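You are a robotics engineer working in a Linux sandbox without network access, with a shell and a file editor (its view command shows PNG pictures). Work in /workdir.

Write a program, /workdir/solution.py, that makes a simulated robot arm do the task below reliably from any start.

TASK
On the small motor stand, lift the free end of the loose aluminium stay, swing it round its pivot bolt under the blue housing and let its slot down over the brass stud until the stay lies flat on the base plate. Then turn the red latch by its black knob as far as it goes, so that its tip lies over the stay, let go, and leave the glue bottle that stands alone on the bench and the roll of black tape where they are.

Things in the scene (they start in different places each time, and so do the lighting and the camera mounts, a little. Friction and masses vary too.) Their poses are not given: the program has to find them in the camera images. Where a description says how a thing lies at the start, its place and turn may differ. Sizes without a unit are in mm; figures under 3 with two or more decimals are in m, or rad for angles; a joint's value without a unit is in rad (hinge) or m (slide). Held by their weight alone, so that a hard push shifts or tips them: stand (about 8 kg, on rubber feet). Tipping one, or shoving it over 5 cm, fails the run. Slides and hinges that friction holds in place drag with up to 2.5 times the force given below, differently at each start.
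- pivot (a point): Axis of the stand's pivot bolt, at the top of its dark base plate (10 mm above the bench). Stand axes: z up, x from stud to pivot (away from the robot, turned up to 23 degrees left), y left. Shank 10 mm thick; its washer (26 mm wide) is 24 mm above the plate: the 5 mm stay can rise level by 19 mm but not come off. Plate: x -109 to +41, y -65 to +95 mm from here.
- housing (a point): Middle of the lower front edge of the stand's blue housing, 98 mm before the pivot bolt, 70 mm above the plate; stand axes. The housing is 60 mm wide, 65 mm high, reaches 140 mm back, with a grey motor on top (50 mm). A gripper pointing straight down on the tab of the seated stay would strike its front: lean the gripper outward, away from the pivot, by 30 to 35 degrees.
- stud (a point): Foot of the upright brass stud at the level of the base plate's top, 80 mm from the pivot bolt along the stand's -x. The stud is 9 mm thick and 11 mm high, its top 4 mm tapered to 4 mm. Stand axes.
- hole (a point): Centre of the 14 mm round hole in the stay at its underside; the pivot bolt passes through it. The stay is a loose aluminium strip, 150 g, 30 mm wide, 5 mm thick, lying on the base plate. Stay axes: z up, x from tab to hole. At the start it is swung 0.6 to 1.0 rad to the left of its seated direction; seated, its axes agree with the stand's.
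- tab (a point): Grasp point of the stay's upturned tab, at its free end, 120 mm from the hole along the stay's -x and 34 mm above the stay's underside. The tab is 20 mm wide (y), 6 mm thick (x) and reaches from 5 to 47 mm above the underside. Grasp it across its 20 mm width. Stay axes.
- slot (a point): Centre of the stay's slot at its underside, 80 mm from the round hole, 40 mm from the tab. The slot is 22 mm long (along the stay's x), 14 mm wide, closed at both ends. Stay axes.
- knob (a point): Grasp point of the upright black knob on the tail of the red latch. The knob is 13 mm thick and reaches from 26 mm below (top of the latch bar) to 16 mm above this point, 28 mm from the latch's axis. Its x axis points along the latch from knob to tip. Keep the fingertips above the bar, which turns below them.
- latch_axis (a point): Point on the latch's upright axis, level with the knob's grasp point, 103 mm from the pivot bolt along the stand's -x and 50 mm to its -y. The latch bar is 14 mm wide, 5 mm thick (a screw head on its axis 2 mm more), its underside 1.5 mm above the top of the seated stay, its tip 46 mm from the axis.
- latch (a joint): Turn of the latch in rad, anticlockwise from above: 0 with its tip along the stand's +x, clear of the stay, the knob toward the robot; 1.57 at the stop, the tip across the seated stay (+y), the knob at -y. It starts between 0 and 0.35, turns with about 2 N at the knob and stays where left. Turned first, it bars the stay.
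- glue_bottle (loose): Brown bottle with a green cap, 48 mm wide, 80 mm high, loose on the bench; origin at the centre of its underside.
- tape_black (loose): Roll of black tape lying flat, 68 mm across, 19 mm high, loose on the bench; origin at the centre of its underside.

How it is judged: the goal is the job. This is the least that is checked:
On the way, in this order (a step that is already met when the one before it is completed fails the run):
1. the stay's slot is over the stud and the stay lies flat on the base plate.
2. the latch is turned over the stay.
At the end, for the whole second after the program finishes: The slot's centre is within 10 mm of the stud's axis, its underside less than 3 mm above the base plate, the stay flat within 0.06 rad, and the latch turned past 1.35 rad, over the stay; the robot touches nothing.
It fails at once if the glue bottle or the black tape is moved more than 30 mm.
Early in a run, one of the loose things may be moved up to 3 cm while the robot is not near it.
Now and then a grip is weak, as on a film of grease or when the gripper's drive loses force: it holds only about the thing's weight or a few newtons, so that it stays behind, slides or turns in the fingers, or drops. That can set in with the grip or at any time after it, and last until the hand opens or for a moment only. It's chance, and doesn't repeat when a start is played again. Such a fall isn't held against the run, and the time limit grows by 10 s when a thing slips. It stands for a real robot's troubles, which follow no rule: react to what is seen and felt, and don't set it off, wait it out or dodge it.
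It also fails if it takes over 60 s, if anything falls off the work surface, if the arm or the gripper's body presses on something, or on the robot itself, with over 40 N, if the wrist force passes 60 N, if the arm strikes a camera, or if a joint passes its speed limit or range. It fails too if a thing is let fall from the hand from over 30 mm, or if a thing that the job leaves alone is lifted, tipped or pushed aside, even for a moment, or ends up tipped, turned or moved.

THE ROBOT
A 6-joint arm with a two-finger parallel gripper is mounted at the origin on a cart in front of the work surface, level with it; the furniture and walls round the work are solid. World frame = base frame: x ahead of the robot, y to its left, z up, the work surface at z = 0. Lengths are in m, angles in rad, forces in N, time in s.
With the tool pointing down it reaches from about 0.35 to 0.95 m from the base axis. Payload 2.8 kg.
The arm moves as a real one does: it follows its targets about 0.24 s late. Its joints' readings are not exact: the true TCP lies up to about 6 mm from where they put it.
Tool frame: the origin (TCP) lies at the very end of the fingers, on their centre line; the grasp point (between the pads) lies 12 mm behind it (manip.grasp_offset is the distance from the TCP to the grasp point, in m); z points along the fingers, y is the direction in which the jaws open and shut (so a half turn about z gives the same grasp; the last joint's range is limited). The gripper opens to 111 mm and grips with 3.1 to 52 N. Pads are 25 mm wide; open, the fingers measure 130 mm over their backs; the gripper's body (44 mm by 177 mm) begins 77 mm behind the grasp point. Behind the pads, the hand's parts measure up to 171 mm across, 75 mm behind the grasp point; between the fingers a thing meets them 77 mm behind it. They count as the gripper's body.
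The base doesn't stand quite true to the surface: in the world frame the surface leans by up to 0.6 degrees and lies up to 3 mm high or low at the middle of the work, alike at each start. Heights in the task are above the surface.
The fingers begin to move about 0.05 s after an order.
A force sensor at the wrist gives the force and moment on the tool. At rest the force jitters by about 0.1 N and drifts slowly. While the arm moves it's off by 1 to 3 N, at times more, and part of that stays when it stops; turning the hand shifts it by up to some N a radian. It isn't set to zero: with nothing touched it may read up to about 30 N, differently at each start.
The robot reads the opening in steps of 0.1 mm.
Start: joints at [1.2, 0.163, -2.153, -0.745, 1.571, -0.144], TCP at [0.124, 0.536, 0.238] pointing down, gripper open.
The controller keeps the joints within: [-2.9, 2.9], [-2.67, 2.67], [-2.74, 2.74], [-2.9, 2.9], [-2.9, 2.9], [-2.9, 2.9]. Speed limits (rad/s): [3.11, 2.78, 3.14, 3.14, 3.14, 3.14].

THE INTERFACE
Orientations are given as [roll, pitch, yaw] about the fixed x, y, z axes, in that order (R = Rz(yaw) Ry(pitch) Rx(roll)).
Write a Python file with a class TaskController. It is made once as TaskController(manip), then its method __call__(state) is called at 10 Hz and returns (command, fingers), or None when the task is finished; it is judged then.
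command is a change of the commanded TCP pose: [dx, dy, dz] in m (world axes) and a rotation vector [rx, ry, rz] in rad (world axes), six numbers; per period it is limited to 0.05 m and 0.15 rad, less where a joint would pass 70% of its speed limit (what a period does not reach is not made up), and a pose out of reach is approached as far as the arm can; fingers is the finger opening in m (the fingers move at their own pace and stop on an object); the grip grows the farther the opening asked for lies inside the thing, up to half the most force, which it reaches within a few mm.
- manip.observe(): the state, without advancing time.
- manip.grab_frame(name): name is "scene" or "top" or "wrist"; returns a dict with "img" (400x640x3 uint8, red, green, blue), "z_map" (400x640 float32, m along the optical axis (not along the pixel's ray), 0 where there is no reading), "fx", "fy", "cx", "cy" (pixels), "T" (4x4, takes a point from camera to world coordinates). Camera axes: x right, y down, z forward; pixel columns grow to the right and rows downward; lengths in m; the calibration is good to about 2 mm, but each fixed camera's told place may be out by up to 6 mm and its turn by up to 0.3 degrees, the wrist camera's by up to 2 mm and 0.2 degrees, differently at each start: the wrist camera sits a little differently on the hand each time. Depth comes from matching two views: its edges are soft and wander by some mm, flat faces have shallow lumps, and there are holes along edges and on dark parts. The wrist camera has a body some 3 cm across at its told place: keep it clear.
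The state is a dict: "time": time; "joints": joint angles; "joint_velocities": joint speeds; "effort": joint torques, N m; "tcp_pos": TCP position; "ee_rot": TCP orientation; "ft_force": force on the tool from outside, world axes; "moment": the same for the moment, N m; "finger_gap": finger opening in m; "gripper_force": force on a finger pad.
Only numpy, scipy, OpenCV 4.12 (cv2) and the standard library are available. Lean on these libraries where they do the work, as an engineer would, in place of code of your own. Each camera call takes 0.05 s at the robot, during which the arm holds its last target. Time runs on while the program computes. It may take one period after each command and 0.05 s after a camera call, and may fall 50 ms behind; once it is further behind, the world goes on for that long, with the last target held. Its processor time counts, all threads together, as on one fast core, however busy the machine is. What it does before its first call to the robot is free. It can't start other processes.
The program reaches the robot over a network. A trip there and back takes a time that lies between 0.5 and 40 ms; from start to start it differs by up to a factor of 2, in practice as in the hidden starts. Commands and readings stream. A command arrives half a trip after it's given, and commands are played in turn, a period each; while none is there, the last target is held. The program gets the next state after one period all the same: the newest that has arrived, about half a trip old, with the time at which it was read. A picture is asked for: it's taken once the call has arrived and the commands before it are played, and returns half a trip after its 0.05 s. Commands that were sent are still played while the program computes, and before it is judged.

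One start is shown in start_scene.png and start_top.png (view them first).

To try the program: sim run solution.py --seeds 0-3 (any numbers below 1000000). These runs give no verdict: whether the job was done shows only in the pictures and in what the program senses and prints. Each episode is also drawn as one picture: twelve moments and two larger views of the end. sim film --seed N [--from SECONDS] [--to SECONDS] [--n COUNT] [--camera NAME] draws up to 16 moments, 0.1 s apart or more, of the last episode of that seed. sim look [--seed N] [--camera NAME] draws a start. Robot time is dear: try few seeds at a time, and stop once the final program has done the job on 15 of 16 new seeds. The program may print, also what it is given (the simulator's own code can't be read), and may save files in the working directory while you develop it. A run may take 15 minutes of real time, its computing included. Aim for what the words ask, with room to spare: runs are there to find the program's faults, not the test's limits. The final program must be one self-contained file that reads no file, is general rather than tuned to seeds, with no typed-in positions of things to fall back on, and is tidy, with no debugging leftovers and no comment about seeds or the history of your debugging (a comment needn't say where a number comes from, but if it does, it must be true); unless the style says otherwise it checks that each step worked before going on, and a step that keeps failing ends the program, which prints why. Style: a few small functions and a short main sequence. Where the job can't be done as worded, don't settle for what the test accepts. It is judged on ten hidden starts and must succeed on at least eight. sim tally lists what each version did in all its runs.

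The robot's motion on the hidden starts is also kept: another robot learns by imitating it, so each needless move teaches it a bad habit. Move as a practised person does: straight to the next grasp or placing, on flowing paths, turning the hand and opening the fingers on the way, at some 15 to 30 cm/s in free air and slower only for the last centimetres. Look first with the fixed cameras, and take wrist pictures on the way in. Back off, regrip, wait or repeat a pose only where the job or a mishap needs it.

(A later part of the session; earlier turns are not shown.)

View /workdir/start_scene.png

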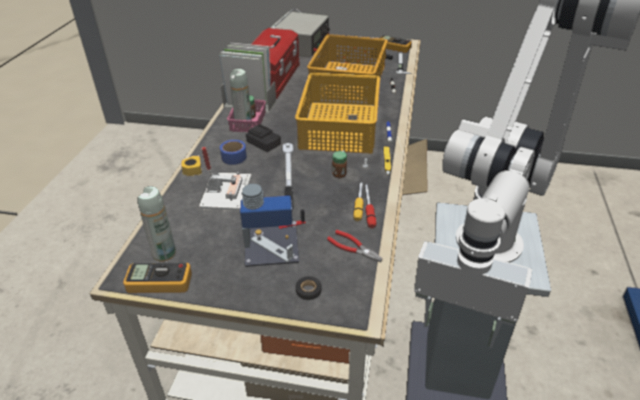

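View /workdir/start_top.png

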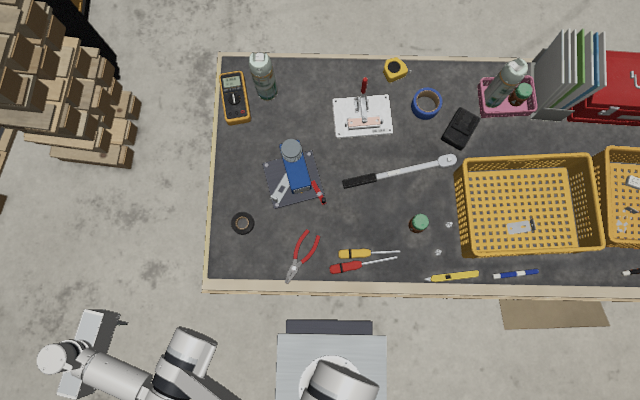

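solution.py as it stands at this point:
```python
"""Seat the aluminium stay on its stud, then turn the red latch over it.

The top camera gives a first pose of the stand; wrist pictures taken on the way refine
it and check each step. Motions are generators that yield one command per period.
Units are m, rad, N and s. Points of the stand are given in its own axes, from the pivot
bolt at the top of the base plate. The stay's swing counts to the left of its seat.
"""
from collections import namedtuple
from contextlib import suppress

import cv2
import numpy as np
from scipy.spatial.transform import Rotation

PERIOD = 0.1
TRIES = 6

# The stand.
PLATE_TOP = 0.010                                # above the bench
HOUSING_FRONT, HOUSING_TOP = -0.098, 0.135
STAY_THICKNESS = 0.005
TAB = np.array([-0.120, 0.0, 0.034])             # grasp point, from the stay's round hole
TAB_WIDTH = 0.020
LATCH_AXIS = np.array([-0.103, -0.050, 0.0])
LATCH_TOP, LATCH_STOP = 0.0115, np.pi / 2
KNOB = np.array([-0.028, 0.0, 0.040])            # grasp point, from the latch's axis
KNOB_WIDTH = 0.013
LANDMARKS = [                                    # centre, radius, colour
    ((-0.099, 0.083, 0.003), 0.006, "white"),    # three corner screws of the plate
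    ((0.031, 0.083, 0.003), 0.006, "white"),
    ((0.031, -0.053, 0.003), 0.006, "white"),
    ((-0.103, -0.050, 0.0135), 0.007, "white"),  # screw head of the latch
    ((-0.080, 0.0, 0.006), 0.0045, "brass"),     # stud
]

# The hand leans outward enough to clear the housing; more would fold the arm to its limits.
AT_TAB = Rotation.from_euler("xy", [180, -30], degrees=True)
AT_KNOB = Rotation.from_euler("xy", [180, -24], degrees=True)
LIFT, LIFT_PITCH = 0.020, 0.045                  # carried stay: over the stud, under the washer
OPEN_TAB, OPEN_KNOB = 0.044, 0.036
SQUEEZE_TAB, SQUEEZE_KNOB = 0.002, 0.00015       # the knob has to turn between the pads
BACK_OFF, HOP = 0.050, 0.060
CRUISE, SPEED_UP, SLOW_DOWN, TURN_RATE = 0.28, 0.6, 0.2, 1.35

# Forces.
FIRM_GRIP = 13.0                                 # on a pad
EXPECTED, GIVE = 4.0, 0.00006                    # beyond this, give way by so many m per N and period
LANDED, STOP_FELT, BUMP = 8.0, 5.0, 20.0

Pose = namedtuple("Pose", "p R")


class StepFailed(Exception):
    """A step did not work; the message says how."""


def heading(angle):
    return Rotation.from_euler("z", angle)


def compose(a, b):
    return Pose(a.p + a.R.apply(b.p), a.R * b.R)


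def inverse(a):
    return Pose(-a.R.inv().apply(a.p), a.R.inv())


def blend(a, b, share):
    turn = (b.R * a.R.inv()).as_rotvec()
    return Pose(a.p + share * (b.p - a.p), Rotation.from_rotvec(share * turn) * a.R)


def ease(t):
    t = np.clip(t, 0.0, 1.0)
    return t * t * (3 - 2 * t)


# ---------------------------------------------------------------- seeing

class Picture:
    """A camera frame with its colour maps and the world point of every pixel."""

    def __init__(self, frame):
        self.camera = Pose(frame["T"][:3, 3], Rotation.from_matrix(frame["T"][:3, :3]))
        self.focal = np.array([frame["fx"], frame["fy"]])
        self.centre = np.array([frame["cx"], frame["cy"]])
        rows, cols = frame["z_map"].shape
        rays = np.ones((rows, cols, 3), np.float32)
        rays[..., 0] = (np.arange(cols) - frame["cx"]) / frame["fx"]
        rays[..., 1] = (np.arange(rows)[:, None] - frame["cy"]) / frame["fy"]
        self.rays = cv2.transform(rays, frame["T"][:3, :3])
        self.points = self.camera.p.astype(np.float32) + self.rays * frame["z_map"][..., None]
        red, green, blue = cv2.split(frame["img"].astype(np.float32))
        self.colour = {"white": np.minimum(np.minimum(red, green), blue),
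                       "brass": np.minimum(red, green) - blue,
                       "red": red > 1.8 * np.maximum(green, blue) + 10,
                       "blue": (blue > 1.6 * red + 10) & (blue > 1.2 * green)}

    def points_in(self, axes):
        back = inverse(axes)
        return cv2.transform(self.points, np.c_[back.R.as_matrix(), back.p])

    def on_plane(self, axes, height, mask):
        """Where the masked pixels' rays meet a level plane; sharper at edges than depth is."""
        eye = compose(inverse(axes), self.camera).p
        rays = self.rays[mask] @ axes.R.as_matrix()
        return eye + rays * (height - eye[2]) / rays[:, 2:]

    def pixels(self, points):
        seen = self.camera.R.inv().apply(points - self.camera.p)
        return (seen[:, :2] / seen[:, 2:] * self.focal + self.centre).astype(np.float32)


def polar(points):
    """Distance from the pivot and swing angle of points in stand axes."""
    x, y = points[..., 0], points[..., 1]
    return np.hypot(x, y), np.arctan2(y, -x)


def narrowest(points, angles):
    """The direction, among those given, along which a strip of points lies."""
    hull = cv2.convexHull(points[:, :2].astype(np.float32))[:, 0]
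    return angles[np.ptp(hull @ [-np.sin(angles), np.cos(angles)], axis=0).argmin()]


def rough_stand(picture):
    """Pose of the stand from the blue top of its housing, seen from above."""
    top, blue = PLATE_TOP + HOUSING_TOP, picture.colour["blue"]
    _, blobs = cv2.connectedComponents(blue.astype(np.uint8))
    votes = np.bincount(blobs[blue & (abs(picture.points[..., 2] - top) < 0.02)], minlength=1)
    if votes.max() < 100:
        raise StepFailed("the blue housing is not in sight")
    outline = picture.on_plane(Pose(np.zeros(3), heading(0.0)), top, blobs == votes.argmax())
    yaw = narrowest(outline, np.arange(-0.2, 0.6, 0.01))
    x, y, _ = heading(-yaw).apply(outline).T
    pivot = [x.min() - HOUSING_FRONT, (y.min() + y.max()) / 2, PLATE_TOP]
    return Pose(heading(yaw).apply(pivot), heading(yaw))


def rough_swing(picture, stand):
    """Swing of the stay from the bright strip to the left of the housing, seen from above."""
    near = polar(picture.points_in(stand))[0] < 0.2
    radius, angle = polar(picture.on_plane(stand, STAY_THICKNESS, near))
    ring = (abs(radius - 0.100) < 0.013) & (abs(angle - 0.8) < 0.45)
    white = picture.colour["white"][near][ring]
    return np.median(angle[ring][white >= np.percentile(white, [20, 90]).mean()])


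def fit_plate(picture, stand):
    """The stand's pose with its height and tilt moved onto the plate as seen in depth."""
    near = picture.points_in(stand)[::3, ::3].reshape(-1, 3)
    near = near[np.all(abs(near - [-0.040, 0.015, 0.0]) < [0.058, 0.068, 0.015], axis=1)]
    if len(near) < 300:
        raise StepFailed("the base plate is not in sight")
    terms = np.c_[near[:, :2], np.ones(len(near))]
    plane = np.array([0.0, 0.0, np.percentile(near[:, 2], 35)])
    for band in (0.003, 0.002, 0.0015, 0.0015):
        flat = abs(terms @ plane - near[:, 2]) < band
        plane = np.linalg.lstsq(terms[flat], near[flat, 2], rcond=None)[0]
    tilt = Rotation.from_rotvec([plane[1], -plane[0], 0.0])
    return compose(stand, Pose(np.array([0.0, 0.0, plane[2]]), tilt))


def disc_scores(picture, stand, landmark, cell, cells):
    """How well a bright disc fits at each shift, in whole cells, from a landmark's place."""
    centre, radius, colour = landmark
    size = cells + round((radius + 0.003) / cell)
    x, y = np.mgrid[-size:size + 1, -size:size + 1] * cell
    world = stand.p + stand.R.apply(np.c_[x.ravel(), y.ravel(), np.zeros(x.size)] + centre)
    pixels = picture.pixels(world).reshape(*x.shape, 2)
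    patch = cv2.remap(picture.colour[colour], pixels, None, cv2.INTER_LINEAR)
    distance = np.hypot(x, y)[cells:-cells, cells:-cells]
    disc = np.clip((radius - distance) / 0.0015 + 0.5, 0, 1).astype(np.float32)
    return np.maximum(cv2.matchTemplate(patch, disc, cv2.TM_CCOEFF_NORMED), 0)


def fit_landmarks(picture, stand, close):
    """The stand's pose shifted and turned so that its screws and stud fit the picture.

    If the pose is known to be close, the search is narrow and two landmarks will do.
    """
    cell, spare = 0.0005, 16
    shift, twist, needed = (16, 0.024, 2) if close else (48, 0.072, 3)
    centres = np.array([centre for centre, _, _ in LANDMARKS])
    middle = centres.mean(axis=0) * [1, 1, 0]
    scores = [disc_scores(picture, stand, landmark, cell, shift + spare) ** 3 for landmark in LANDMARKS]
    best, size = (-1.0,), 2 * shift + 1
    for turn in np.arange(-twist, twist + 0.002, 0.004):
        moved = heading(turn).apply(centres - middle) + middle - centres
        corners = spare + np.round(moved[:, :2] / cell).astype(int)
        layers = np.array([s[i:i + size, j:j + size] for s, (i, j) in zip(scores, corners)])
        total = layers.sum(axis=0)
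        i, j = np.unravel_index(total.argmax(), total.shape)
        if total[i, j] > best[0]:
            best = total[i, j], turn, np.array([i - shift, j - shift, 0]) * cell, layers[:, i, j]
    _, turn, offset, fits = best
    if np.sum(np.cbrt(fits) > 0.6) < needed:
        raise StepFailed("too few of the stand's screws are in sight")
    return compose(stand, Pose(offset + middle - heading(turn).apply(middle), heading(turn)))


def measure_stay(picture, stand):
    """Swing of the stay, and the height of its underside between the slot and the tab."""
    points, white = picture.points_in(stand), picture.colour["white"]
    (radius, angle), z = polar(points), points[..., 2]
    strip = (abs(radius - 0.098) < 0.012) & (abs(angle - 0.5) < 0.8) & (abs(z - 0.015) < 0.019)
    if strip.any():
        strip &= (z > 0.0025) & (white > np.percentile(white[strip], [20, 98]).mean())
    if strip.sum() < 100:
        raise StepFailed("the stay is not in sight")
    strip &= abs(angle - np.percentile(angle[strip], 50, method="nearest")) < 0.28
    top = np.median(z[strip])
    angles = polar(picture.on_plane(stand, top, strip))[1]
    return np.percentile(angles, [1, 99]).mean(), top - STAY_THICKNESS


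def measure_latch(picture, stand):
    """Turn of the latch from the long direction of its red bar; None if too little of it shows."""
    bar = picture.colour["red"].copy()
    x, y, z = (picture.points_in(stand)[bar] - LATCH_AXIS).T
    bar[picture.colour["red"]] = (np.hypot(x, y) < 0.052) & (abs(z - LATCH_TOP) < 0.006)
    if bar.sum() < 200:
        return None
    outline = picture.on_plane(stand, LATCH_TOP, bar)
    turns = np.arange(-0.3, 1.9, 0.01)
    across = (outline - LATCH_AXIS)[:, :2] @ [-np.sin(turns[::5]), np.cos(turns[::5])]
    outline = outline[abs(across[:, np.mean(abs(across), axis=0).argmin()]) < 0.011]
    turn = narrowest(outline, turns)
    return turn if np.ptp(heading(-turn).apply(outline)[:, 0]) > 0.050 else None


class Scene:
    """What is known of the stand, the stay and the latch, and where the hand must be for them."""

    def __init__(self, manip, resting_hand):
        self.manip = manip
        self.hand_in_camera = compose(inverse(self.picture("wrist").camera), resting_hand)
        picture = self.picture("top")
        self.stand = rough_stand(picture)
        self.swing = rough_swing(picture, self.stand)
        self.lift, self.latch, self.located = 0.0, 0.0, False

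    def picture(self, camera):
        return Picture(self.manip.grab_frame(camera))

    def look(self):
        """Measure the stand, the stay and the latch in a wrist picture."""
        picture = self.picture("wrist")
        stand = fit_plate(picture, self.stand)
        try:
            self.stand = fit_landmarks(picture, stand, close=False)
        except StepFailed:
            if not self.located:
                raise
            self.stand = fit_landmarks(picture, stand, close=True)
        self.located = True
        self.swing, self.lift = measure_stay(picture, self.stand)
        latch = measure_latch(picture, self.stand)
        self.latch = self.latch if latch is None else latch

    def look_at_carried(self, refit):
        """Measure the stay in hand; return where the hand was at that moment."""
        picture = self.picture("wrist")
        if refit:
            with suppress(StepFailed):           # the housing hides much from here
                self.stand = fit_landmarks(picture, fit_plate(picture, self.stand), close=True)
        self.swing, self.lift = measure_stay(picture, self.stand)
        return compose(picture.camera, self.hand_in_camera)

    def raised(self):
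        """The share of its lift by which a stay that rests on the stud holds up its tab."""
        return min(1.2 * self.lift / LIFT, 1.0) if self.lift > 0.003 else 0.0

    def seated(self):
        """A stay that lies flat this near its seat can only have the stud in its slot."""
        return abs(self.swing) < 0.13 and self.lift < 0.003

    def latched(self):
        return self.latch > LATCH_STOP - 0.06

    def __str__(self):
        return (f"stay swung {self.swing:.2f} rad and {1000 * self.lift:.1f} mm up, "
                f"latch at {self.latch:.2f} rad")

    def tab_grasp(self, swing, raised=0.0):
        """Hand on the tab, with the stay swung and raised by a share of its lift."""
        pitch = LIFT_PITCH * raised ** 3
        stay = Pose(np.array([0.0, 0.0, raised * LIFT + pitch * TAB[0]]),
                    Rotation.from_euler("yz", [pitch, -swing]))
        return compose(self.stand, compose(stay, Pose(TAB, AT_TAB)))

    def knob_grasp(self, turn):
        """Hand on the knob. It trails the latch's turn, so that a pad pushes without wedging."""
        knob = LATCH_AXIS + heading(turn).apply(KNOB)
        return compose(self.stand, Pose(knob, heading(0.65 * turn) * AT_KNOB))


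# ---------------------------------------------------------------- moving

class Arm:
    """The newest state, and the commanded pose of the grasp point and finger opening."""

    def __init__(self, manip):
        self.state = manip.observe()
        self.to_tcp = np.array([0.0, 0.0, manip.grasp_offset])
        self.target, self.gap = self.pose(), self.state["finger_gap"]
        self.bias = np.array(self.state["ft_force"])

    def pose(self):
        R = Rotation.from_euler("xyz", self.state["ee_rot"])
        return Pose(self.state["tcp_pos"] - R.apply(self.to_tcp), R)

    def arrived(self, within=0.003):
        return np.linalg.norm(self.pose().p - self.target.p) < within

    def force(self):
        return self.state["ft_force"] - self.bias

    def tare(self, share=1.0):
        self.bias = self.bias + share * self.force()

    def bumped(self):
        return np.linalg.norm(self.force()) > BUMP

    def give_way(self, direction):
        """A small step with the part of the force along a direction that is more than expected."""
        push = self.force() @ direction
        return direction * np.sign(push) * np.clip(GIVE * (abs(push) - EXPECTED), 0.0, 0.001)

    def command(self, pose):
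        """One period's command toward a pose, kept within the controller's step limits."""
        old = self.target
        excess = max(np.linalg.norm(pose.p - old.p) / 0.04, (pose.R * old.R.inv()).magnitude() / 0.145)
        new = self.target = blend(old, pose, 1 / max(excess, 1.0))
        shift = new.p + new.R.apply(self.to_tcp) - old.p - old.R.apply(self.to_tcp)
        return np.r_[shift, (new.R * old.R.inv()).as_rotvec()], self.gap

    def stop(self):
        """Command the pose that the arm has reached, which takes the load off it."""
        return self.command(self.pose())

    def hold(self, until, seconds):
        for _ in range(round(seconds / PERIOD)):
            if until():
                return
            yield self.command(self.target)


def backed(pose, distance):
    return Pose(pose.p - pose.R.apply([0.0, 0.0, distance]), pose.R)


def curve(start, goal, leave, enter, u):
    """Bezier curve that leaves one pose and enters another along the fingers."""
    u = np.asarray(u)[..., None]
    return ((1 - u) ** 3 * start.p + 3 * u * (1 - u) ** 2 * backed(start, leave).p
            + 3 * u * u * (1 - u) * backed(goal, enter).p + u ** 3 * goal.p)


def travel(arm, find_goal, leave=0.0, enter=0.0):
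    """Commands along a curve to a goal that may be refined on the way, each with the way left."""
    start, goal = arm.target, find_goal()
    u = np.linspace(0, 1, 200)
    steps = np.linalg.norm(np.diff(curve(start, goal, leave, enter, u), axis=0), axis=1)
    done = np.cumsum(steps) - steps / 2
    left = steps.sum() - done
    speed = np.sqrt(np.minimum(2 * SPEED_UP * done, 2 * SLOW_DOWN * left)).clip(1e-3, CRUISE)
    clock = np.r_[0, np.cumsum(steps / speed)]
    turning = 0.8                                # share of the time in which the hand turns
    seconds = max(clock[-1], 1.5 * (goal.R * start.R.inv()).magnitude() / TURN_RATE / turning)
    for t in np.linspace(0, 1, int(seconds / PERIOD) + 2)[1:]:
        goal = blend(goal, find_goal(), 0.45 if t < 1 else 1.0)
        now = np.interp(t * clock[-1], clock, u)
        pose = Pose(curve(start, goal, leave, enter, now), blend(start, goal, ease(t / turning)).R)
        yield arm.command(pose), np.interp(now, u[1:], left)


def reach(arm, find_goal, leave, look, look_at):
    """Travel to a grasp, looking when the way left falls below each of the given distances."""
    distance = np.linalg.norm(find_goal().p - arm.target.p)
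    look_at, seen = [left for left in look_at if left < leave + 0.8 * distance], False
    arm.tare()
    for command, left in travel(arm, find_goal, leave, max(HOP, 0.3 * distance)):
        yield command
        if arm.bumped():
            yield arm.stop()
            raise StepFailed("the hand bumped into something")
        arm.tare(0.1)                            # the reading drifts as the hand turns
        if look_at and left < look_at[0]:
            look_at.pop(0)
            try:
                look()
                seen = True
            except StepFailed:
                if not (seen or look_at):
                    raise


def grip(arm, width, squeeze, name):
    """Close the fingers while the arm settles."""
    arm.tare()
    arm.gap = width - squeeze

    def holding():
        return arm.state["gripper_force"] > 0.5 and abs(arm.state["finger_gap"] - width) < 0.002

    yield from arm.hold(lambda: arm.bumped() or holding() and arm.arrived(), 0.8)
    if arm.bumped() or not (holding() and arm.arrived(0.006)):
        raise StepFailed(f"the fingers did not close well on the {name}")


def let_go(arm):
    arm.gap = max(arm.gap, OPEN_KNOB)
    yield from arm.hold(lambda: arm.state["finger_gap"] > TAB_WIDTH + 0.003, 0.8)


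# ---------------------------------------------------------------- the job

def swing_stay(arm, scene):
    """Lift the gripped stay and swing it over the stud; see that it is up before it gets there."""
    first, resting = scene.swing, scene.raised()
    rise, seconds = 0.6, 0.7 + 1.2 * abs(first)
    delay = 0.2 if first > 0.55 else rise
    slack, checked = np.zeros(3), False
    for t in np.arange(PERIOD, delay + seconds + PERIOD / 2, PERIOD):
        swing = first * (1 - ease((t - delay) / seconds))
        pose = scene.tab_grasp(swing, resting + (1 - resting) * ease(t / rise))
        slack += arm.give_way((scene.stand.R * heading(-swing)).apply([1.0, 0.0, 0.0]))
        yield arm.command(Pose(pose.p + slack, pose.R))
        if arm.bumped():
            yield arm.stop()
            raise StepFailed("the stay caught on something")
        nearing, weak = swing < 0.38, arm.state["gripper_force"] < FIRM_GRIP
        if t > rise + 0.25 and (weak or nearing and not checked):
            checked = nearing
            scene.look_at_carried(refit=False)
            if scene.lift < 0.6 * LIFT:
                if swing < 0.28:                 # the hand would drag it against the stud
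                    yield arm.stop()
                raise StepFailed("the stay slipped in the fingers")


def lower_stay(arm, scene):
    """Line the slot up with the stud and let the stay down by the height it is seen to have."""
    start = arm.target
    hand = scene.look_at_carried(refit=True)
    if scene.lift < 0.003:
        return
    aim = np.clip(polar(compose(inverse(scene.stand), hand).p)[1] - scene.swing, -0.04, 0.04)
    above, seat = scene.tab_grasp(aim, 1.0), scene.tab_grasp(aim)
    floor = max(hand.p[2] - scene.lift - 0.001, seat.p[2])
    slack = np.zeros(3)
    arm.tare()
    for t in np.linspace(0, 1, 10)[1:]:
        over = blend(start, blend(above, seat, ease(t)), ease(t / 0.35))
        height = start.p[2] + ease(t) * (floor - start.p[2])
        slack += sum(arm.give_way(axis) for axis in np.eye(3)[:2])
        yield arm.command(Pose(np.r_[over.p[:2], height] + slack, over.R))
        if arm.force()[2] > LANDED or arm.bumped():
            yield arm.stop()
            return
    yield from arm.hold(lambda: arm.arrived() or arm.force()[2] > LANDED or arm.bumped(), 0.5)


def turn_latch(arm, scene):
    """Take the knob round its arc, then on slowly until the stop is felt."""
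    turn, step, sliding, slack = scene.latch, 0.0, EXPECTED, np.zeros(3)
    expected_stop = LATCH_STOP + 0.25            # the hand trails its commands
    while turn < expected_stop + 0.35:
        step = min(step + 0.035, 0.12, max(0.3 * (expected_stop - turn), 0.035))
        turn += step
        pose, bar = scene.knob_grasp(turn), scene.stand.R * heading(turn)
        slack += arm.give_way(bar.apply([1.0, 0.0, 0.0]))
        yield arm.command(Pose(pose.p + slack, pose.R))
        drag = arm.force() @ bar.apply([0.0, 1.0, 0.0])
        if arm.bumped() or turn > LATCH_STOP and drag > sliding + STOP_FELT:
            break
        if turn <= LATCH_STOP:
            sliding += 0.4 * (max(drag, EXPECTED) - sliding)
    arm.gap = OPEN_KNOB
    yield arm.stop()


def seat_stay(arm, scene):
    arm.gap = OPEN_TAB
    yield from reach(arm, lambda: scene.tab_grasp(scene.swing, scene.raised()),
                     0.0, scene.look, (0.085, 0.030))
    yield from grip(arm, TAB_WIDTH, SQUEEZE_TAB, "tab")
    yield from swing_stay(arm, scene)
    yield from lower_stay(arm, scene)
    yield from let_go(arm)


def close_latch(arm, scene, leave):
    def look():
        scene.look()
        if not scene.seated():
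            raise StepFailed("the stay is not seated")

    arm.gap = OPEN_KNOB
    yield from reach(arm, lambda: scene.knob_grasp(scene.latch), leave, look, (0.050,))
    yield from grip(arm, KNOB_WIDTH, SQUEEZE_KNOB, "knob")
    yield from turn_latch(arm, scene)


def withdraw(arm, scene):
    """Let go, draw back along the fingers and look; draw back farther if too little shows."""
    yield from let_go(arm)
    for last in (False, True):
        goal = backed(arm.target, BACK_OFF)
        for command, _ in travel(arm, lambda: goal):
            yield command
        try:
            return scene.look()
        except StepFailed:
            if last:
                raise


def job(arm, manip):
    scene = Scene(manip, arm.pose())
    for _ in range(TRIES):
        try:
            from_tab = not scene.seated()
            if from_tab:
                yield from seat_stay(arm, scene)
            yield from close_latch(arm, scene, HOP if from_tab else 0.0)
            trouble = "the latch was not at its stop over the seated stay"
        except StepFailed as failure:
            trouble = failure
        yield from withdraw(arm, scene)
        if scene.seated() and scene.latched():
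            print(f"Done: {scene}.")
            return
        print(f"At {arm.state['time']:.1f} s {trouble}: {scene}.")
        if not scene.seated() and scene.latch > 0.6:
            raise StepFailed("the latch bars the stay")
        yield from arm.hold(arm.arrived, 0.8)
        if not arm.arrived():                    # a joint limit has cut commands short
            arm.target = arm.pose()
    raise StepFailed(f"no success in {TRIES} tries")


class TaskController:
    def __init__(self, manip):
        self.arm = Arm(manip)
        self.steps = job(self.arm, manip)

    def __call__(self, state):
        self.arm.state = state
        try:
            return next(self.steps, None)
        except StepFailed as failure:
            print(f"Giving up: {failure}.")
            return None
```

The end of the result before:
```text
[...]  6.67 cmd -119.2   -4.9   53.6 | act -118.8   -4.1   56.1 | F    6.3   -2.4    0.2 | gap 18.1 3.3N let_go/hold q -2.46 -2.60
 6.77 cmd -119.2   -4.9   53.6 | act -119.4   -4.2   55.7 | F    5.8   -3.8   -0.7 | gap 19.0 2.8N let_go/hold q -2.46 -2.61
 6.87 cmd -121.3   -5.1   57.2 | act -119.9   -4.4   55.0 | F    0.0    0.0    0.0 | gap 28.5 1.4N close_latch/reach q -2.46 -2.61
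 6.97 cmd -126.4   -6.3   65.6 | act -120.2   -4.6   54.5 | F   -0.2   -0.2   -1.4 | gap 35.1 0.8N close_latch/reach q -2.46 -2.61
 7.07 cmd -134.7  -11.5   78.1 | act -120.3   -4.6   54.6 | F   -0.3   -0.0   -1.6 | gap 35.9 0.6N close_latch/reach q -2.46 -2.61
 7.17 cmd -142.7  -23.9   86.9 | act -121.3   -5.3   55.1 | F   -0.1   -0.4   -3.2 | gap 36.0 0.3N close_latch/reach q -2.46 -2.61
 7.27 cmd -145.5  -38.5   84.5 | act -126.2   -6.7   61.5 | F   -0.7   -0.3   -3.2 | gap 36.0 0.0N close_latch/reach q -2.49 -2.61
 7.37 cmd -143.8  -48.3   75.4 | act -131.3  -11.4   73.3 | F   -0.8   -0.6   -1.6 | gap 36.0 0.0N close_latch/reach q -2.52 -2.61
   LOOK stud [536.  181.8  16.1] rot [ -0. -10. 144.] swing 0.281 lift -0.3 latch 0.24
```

```bash
cd /workdir; python3 - <<'E'
s=open('solution.py').read()
def rep(a,b):
    global s
    assert a in s,a
    s=s.replace(a,b)
rep('''        nearing, weak = swing < 0.38, arm.state["gripper_force"] < FIRM_GRIP
''','''        nearing = swing < 0.38
        weak = arm.state["gripper_force"] < FIRM_GRIP or arm.state["finger_gap"] < TAB_WIDTH - 0.001
''')
rep('''    if scene.lift < 0.003:
        return
    aim = np.clip(polar(compose(inverse(scene.stand), hand).p)[1] - scene.swing, -0.04, 0.04)
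''','''    if scene.seated():
        return
    aim = polar(compose(inverse(scene.stand), hand).p)[1] - scene.swing
    if abs(aim) > 0.06:
        raise StepFailed("the stay has stayed behind the hand")
''')
open('solution.py','w').write(s)
E
sim run solution.py --seeds 100-107
```

```text
seed 100: ran (13.38 s, 0.16 s of it while the program computed)
  peaks (forces smoothed over 0.04 s; joint_speed as a share of its limit): {'wrist_N': 18.47, 'joint_speed': 0.29}
  printed:
    Done: stay swung -0.03 rad and 0.5 mm up, latch at 1.57 rad.
seed 101: ran (13.21 s, 0.07 s of it while the program computed)
  peaks (forces smoothed over 0.04 s; joint_speed as a share of its limit): {'wrist_N': 15.76, 'joint_speed': 0.3}
  printed:
    Done: stay swung -0.02 rad and 0.3 mm up, latch at 1.57 rad.
seed 102: ran (12.98 s, 0.07 s of it while the program computed)
  peaks (forces smoothed over 0.04 s; joint_speed as a share of its limit): {'wrist_N': 22.22, 'joint_speed': 0.29}
  printed:
    Done: stay swung -0.04 rad and 0.1 mm up, latch at 1.57 rad.
seed 103: ran (13.7 s, 0.08 s of it while the program computed)
  peaks (forces smoothed over 0.04 s; joint_speed as a share of its limit): {'wrist_N': 21.45, 'joint_speed': 0.35}
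  printed:
    Done: stay swung -0.03 rad and 0.4 mm up, latch at 1.57 rad.
seed 104: ran (13.87 s)
  peaks (forces smoothed over 0.04 s; joint_speed as a share of its limit): {'wrist_N': 20.52, 'joint_speed': 0.32}
  printed:
    Done: stay swung -0.04 rad and 0.4 mm up, latch at 1.58 rad.
seed 105: ran (13.25 s)
  peaks (forces smoothed over 0.04 s; joint_speed as a share of its limit): {'wrist_N': 19.83, 'joint_speed': 0.28}
  printed:
    Done: stay swung -0.01 rad and 0.5 mm up, latch at 1.57 rad.
seed 106: ran (14.06 s)
  peaks (forces smoothed over 0.04 s; joint_speed as a share of its limit): {'wrist_N': 25.5, 'joint_speed': 0.3}
  printed:
    Done: stay swung -0.01 rad and 0.1 mm up, latch at 1.57 rad.
seed 107: ran (13.05 s)
  peaks (forces smoothed over 0.04 s; joint_speed as a share of its limit): {'wrist_N': 21.63, 'joint_speed': 0.3}
  printed:
    Done: stay swung -0.02 rad and 0.4 mm up, latch at 1.57 rad.
seed 100 drawn, picture: /workdir/pics/film_26_100.png
seed 101 drawn, picture: /workdir/pics/film_26_101.png
seed 102 drawn, picture: /workdir/pics/film_26_102.png
seed 103 drawn, picture: /workdir/pics/film_26_103.png
seed 104 drawn, picture: /workdir/pics/film_26_104.png
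seed 105 drawn, picture: /workdir/pics/film_26_105.png
seed 106 drawn, picture: /workdir/pics/film_26_106.png
seed 107 drawn, picture: /workdir/pics/film_26_107.png
8 run
```

View /workdir/pics/film_26_106.png

```bash
cd /workdir; sim film --seed 106 --from 2.5 --to 12.5 --n 16 --camera wrist; sim tally | tail -4; awk 'length>105' solution.py
```

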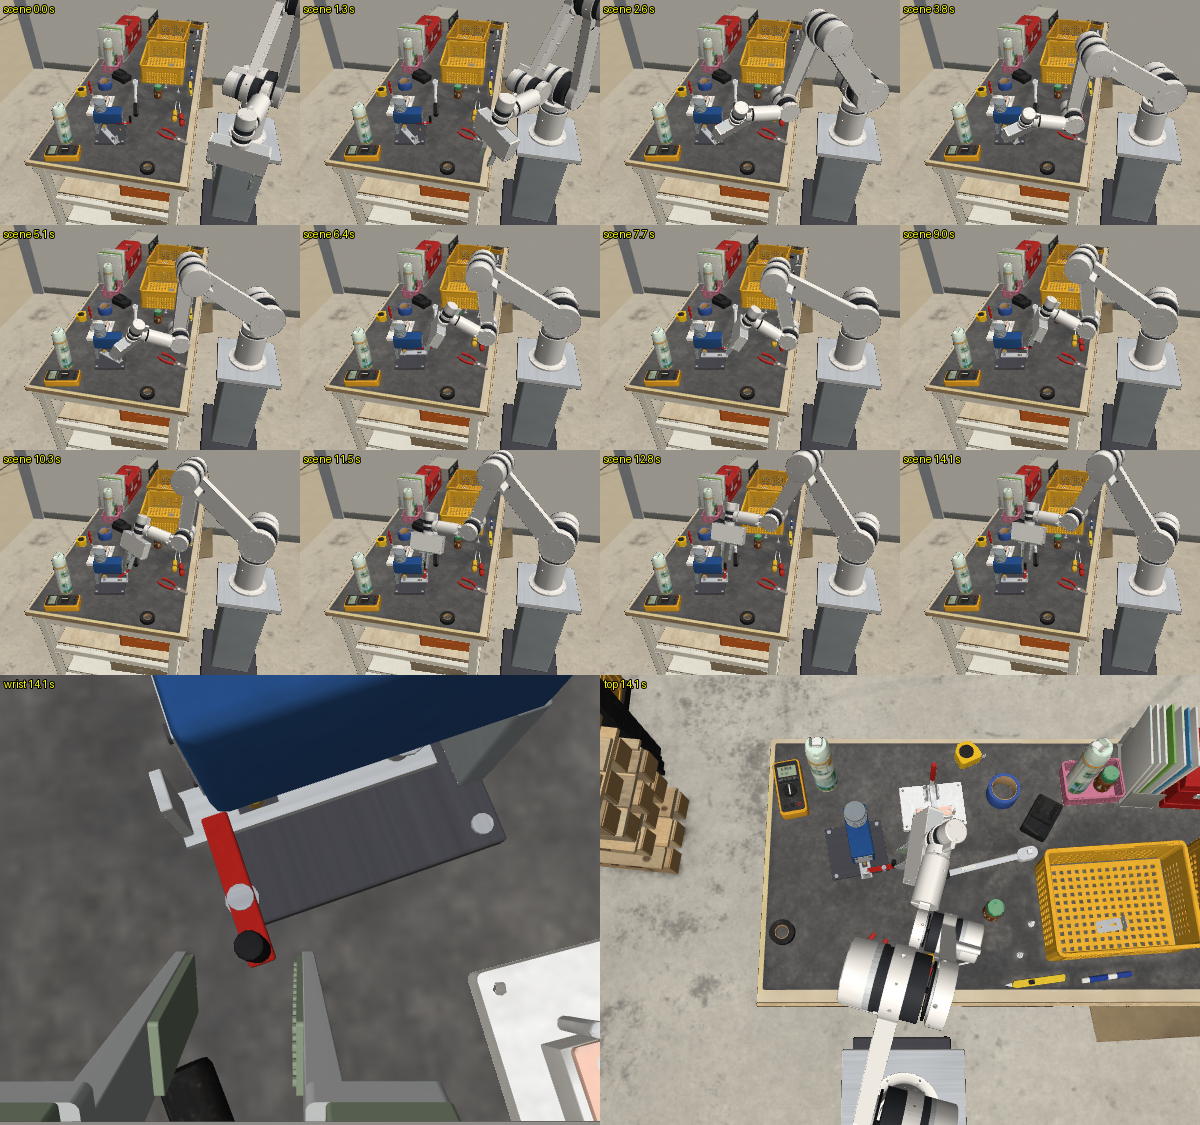

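```text
picture: /workdir/pics/part_0_106.png
version 7, dev.py: 3 runs, on seeds 2-4; peak wrist force 26 N, highest fall 0 mm, largest shift of a thing to be left alone 0 mm
version 8, dev.py: 1 runs, on seeds 5; peak wrist force 22 N, highest fall 6 mm, largest shift of a thing to be left alone 0 mm
version 9, dev.py: 1 runs, on seeds 6; peak wrist force 22 N, highest fall 7 mm, largest shift of a thing to be left alone 0 mm
version 10, solution.py as it stands: 8 runs, on seeds 100-107; peak wrist force 26 N, highest fall 0 mm, largest shift of a thing to be left alone 0 mm
```

```bash
cd /workdir; for s in 34 48 30 43 108-111; do sim run solution.py --seeds $s | grep -v "run$"; done; sim tally | tail -1
```

View /workdir/pics/part_0_106.png

```text
seed 34: ran (12.95 s)
  peaks (forces smoothed over 0.04 s; joint_speed as a share of its limit): {'wrist_N': 20.07, 'joint_speed': 0.36}
  printed:
    Done: stay swung -0.04 rad and 0.4 mm up, latch at 1.57 rad.
seed 34 drawn, picture: /workdir/pics/film_27_34.png
seed 48: ran (13.34 s)
  peaks (forces smoothed over 0.04 s; joint_speed as a share of its limit): {'wrist_N': 31.55, 'joint_speed': 0.29}
  printed:
    Done: stay swung -0.03 rad and 0.4 mm up, latch at 1.58 rad.
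seed 48 drawn, picture: /workdir/pics/film_28_48.png
seed 30: ran (13.55 s)
  peaks (forces smoothed over 0.04 s; joint_speed as a share of its limit): {'wrist_N': 20.94, 'joint_speed': 0.33}
  printed:
    Done: stay swung -0.02 rad and 0.3 mm up, latch at 1.57 rad.
seed 30 drawn, picture: /workdir/pics/film_29_30.png
seed 43: ran (13.92 s)
  peaks (forces smoothed over 0.04 s; joint_speed as a share of its limit): {'wrist_N': 21.04, 'joint_speed': 0.3}
  printed:
    Done: stay swung -0.01 rad and 0.1 mm up, latch at 1.57 rad.
seed 43 drawn, picture: /workdir/pics/film_30_43.png
seed 108: ran (13.63 s, 0.36 s of it while the program computed)
  peaks (forces smoothed over 0.04 s; joint_speed as a share of its limit): {'wrist_N': 20.02, 'joint_speed': 0.29}
  printed:
    Done: stay swung -0.03 rad and 0.6 mm up, latch at 1.57 rad.
seed 109: ran (13.42 s, 0.07 s of it while the program computed)
  peaks (forces smoothed over 0.04 s; joint_speed as a share of its limit): {'wrist_N': 25.56, 'joint_speed': 0.29}
  printed:
    Done: stay swung -0.03 rad and 0.0 mm up, latch at 1.58 rad.
seed 110: ran (14.0 s, 0.2 s of it while the program computed)
  peaks (forces smoothed over 0.04 s; joint_speed as a share of its limit): {'wrist_N': 33.72, 'joint_speed': 0.29}
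  printed:
    Done: stay swung -0.01 rad and 0.4 mm up, latch at 1.57 rad.
seed 111: ran (13.32 s, 0.38 s of it while the program computed)
  peaks (forces smoothed over 0.04 s; joint_speed as a share of its limit): {'wrist_N': 22.59, 'joint_speed': 0.29}
  printed:
    Done: stay swung -0.02 rad and 0.1 mm up, latch at 1.57 rad.
seed 108 drawn, picture: /workdir/pics/film_34_108.png
seed 109 drawn, picture: /workdir/pics/film_34_109.png
seed 110 drawn, picture: /workdir/pics/film_34_110.png
seed 111 drawn, picture: /workdir/pics/film_34_111.png
version 10, solution.py as it stands: 16 runs, on seeds 30,34,43,48,100-111; peak wrist force 34 N, highest fall 0 mm, largest shift of a thing to be left alone 0 mm
```

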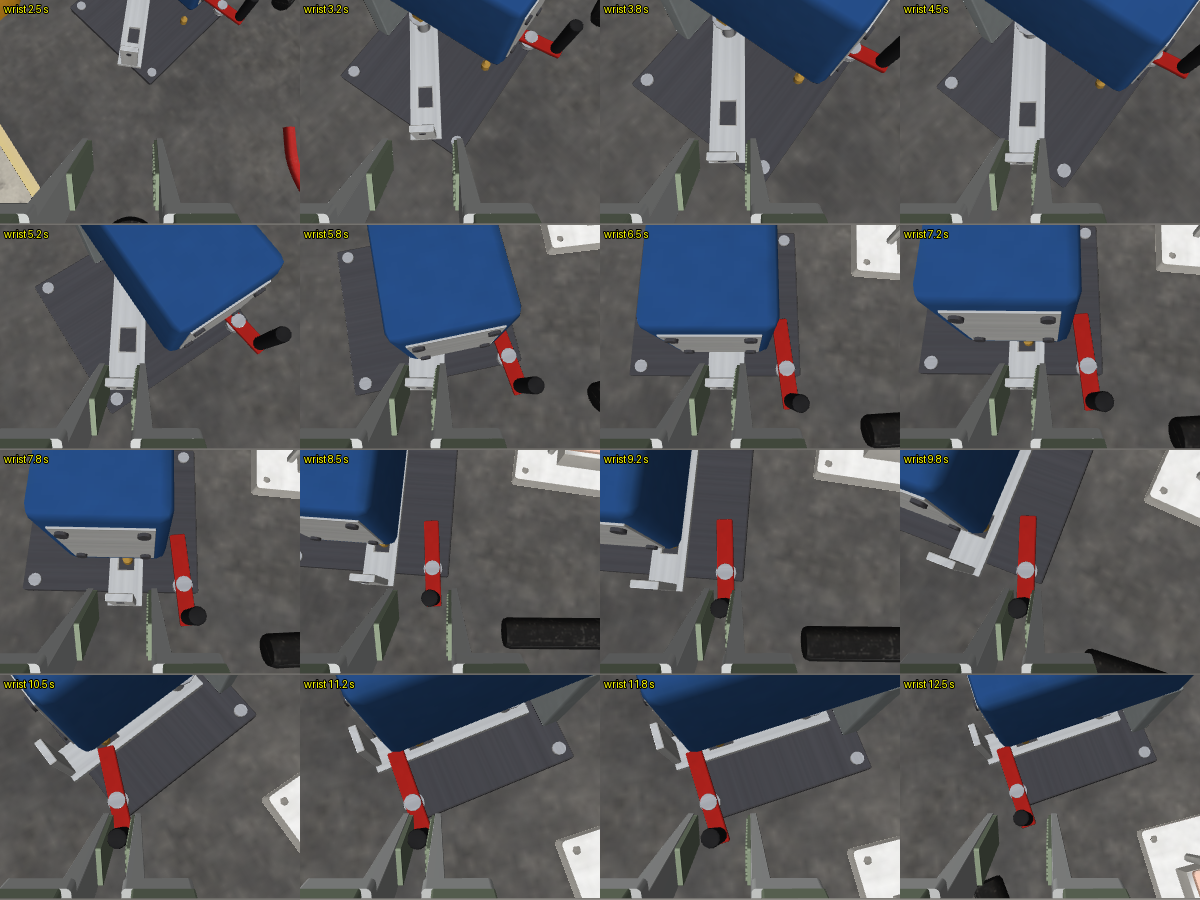

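```bash
cd /workdir; python3 - <<'E'
import cv2,glob,numpy as np,re
fs=[f for f in glob.glob('pics/film_*') if int(f.split('_')[1])>=26]
fs.sort(key=lambda f:int(f[:-4].split('_')[2]));ims=[]
for f in fs:
    im=cv2.imread(f)[700:1000,60:480].copy();cv2.putText(im,f[:-4].split('_')[2],(5,290),0,.9,(0,255,255),2);ims.append(im)
print(len(ims));cv2.imwrite('a.png',np.vstack([np.hstack(ims[i:i+4]) for i in range(0,16,4)]))
E
sed -n '/^# -.* the job/,$p' solution.py; python3 -m pyflakes solution.py 2>&1 | head
```

View /workdir/a.png

View /workdir/pics/film_28_48.png

```text
16
# ---------------------------------------------------------------- the job

def swing_stay(arm, scene):
    """Lift the gripped stay and swing it over the stud; see that it is up before it gets there."""
    first, resting = scene.swing, scene.raised()
    rise, seconds = 0.6, 0.7 + 1.2 * abs(first)
    delay = 0.2 if first > 0.55 else rise
    slack, checked = np.zeros(3), False
    for t in np.arange(PERIOD, delay + seconds + PERIOD / 2, PERIOD):
        swing = first * (1 - ease((t - delay) / seconds))
        pose = scene.tab_grasp(swing, resting + (1 - resting) * ease(t / rise))
        slack += arm.give_way((scene.stand.R * heading(-swing)).apply([1.0, 0.0, 0.0]))
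        yield arm.command(Pose(pose.p + slack, pose.R))
        if arm.bumped():
            yield arm.stop()
            raise StepFailed("the stay caught on something")
        nearing = swing < 0.38
        weak = arm.state["gripper_force"] < FIRM_GRIP or arm.state["finger_gap"] < TAB_WIDTH - 0.001
        if t > rise + 0.25 and (weak or nearing and not checked):
            checked = nearing
            scene.look_at_carried(refit=False)
            if scene.lift < 0.6 * LIFT:
                if swing < 0.28:                 # the hand would drag it against the stud
                    yield arm.stop()
                raise StepFailed("the stay slipped in the fingers")


def lower_stay(arm, scene):
    """Line the slot up with the stud and let the stay down by the height it is seen to have."""
    start = arm.target
    hand = scene.look_at_carried(refit=True)
    if scene.seated():
        return
    aim = polar(compose(inverse(scene.stand), hand).p)[1] - scene.swing
    if abs(aim) > 0.06:
        raise StepFailed("the stay has stayed behind the hand")
    above, seat = scene.tab_grasp(aim, 1.0), scene.tab_grasp(aim)
    floor = max(hand.p[2] - scene.lift - 0.001, seat.p[2])
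    slack = np.zeros(3)
    arm.tare()
    for t in np.linspace(0, 1, 10)[1:]:
        over = blend(start, blend(above, seat, ease(t)), ease(t / 0.35))
        height = start.p[2] + ease(t) * (floor - start.p[2])
        slack += sum(arm.give_way(axis) for axis in np.eye(3)[:2])
        yield arm.command(Pose(np.r_[over.p[:2], height] + slack, over.R))
        if arm.force()[2] > LANDED or arm.bumped():
            yield arm.stop()
            return
    yield from arm.hold(lambda: arm.arrived() or arm.force()[2] > LANDED or arm.bumped(), 0.5)


def turn_latch(arm, scene):
    """Take the knob round its arc, then on slowly until the stop is felt."""
    turn, step, sliding, slack = scene.latch, 0.0, EXPECTED, np.zeros(3)
    expected_stop = LATCH_STOP + 0.25            # the hand trails its commands
    while turn < expected_stop + 0.35:
        step = min(step + 0.035, 0.12, max(0.3 * (expected_stop - turn), 0.035))
        turn += step
        pose, bar = scene.knob_grasp(turn), scene.stand.R * heading(turn)
        slack += arm.give_way(bar.apply([1.0, 0.0, 0.0]))
        yield arm.command(Pose(pose.p + slack, pose.R))
        drag = arm.force() @ bar.apply([0.0, 1.0, 0.0])
        if arm.bumped() or turn > LATCH_STOP and drag > sliding + STOP_FELT:
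            break
        if turn <= LATCH_STOP:
            sliding += 0.4 * (max(drag, EXPECTED) - sliding)
    arm.gap = OPEN_KNOB
    yield arm.stop()


def seat_stay(arm, scene):
    arm.gap = OPEN_TAB
    yield from reach(arm, lambda: scene.tab_grasp(scene.swing, scene.raised()),
                     0.0, scene.look, (0.085, 0.030))
    yield from grip(arm, TAB_WIDTH, SQUEEZE_TAB, "tab")
    yield from swing_stay(arm, scene)
    yield from lower_stay(arm, scene)
    yield from let_go(arm)


def close_latch(arm, scene, leave):
    def look():
        scene.look()
        if not scene.seated():
            raise StepFailed("the stay is not seated")

    arm.gap = OPEN_KNOB
    yield from reach(arm, lambda: scene.knob_grasp(scene.latch), leave, look, (0.050,))
    yield from grip(arm, KNOB_WIDTH, SQUEEZE_KNOB, "knob")
    yield from turn_latch(arm, scene)


def withdraw(arm, scene):
    """Let go, draw back along the fingers and look; draw back farther if too little shows."""
    yield from let_go(arm)
    for last in (False, True):
        goal = backed(arm.target, BACK_OFF)
        for command, _ in travel(arm, lambda: goal):
            yield command
        try:
            return scene.look()
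        except StepFailed:
            if last:
                raise


def job(arm, manip):
    scene = Scene(manip, arm.pose())
    for _ in range(TRIES):
        try:
            from_tab = not scene.seated()
            if from_tab:
                yield from seat_stay(arm, scene)
            yield from close_latch(arm, scene, HOP if from_tab else 0.0)
            trouble = "the latch was not at its stop over the seated stay"
        except StepFailed as failure:
            trouble = failure
        yield from withdraw(arm, scene)
        if scene.seated() and scene.latched():
            print(f"Done: {scene}.")
            return
        print(f"At {arm.state['time']:.1f} s {trouble}: {scene}.")
        if not scene.seated() and scene.latch > 0.6:
            raise StepFailed("the latch bars the stay")
        yield from arm.hold(arm.arrived, 0.8)
        if not arm.arrived():                    # a joint limit has cut commands short
            arm.target = arm.pose()
    raise StepFailed(f"no success in {TRIES} tries")


class TaskController:
    def __init__(self, manip):
        self.arm = Arm(manip)
        self.steps = job(self.arm, manip)

    def __call__(self, state):
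        self.arm.state = state
        try:
            return next(self.steps, None)
        except StepFailed as failure:
            print(f"Giving up: {failure}.")
            return None
```

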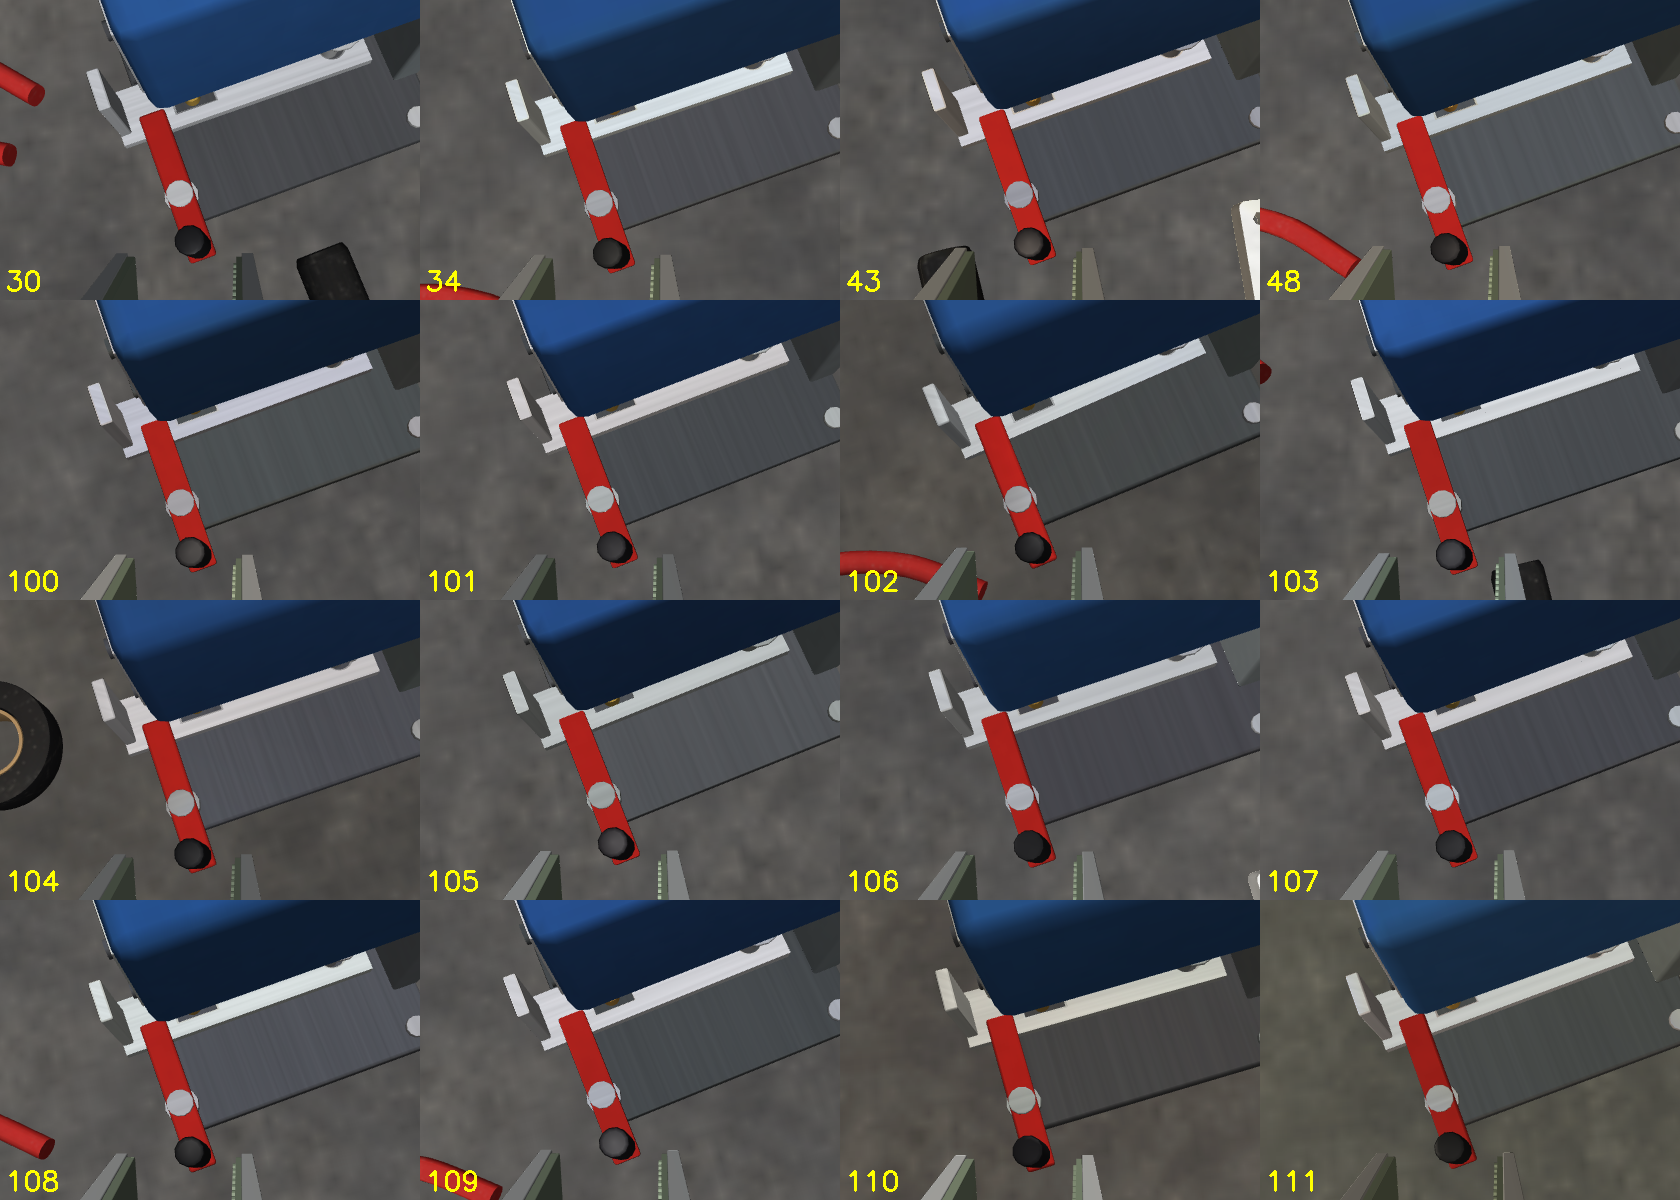

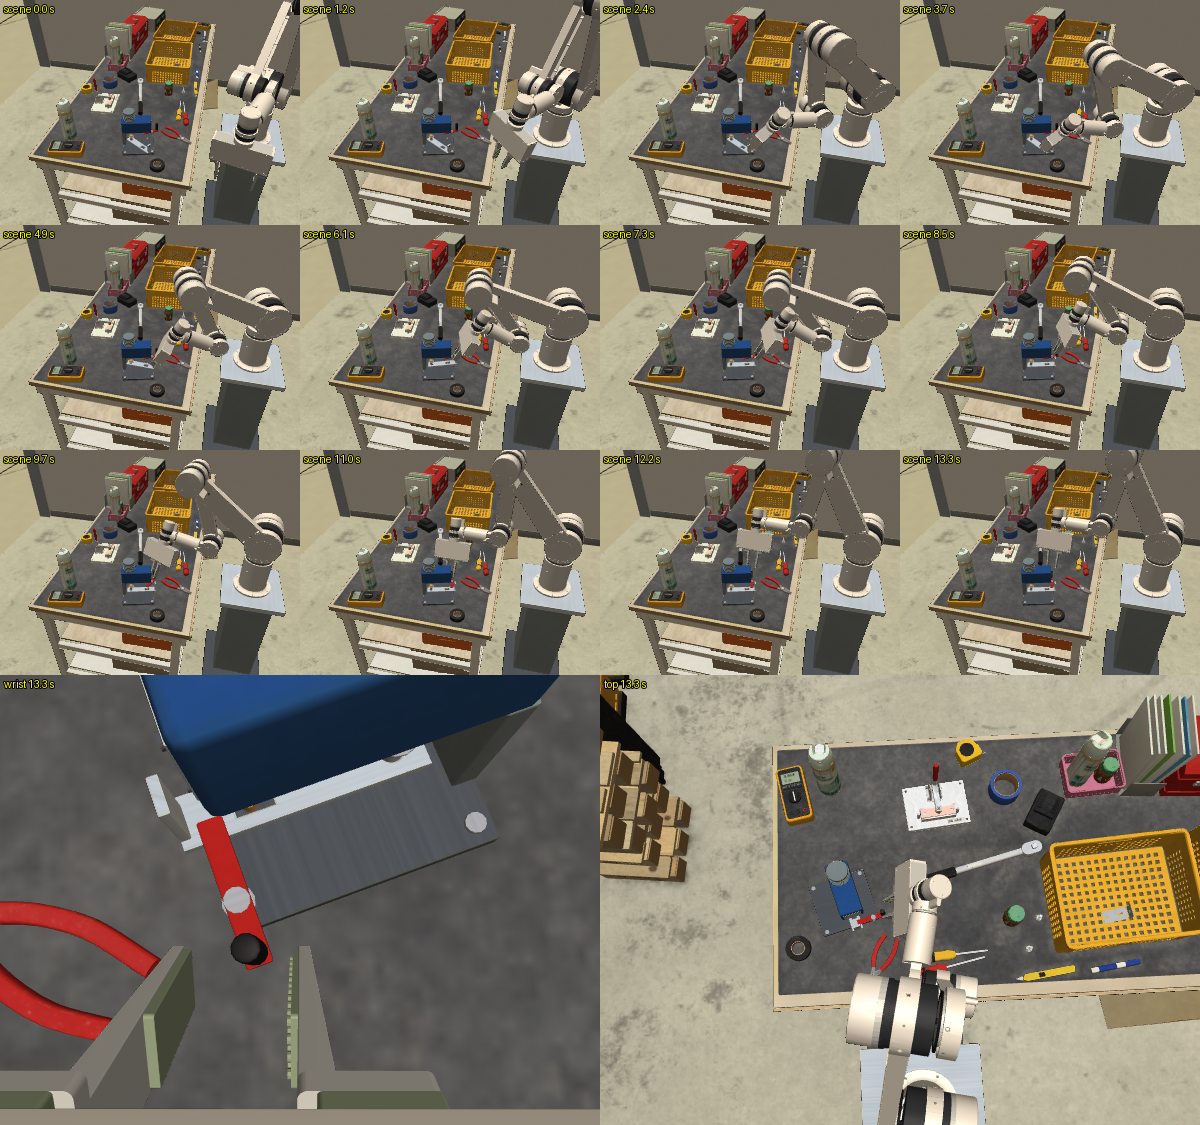

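```bash
cd /workdir; rm -rf d __pycache__ a.png b.png an.py an2.py dev.py devtail.py dist.py hop.py ik.py inj.py kin.py probe.py probe2.py sol_dbg.py t1.py t2.py v.py v2.py vf.py; ls; sim tally | tail -1
```

```text
pics
solution.py
start_scene.png
start_top.png
version 10, solution.py as it stands: 16 runs, on seeds 30,34,43,48,100-111; peak wrist force 34 N, highest fall 0 mm, largest shift of a thing to be left alone 0 mm
```

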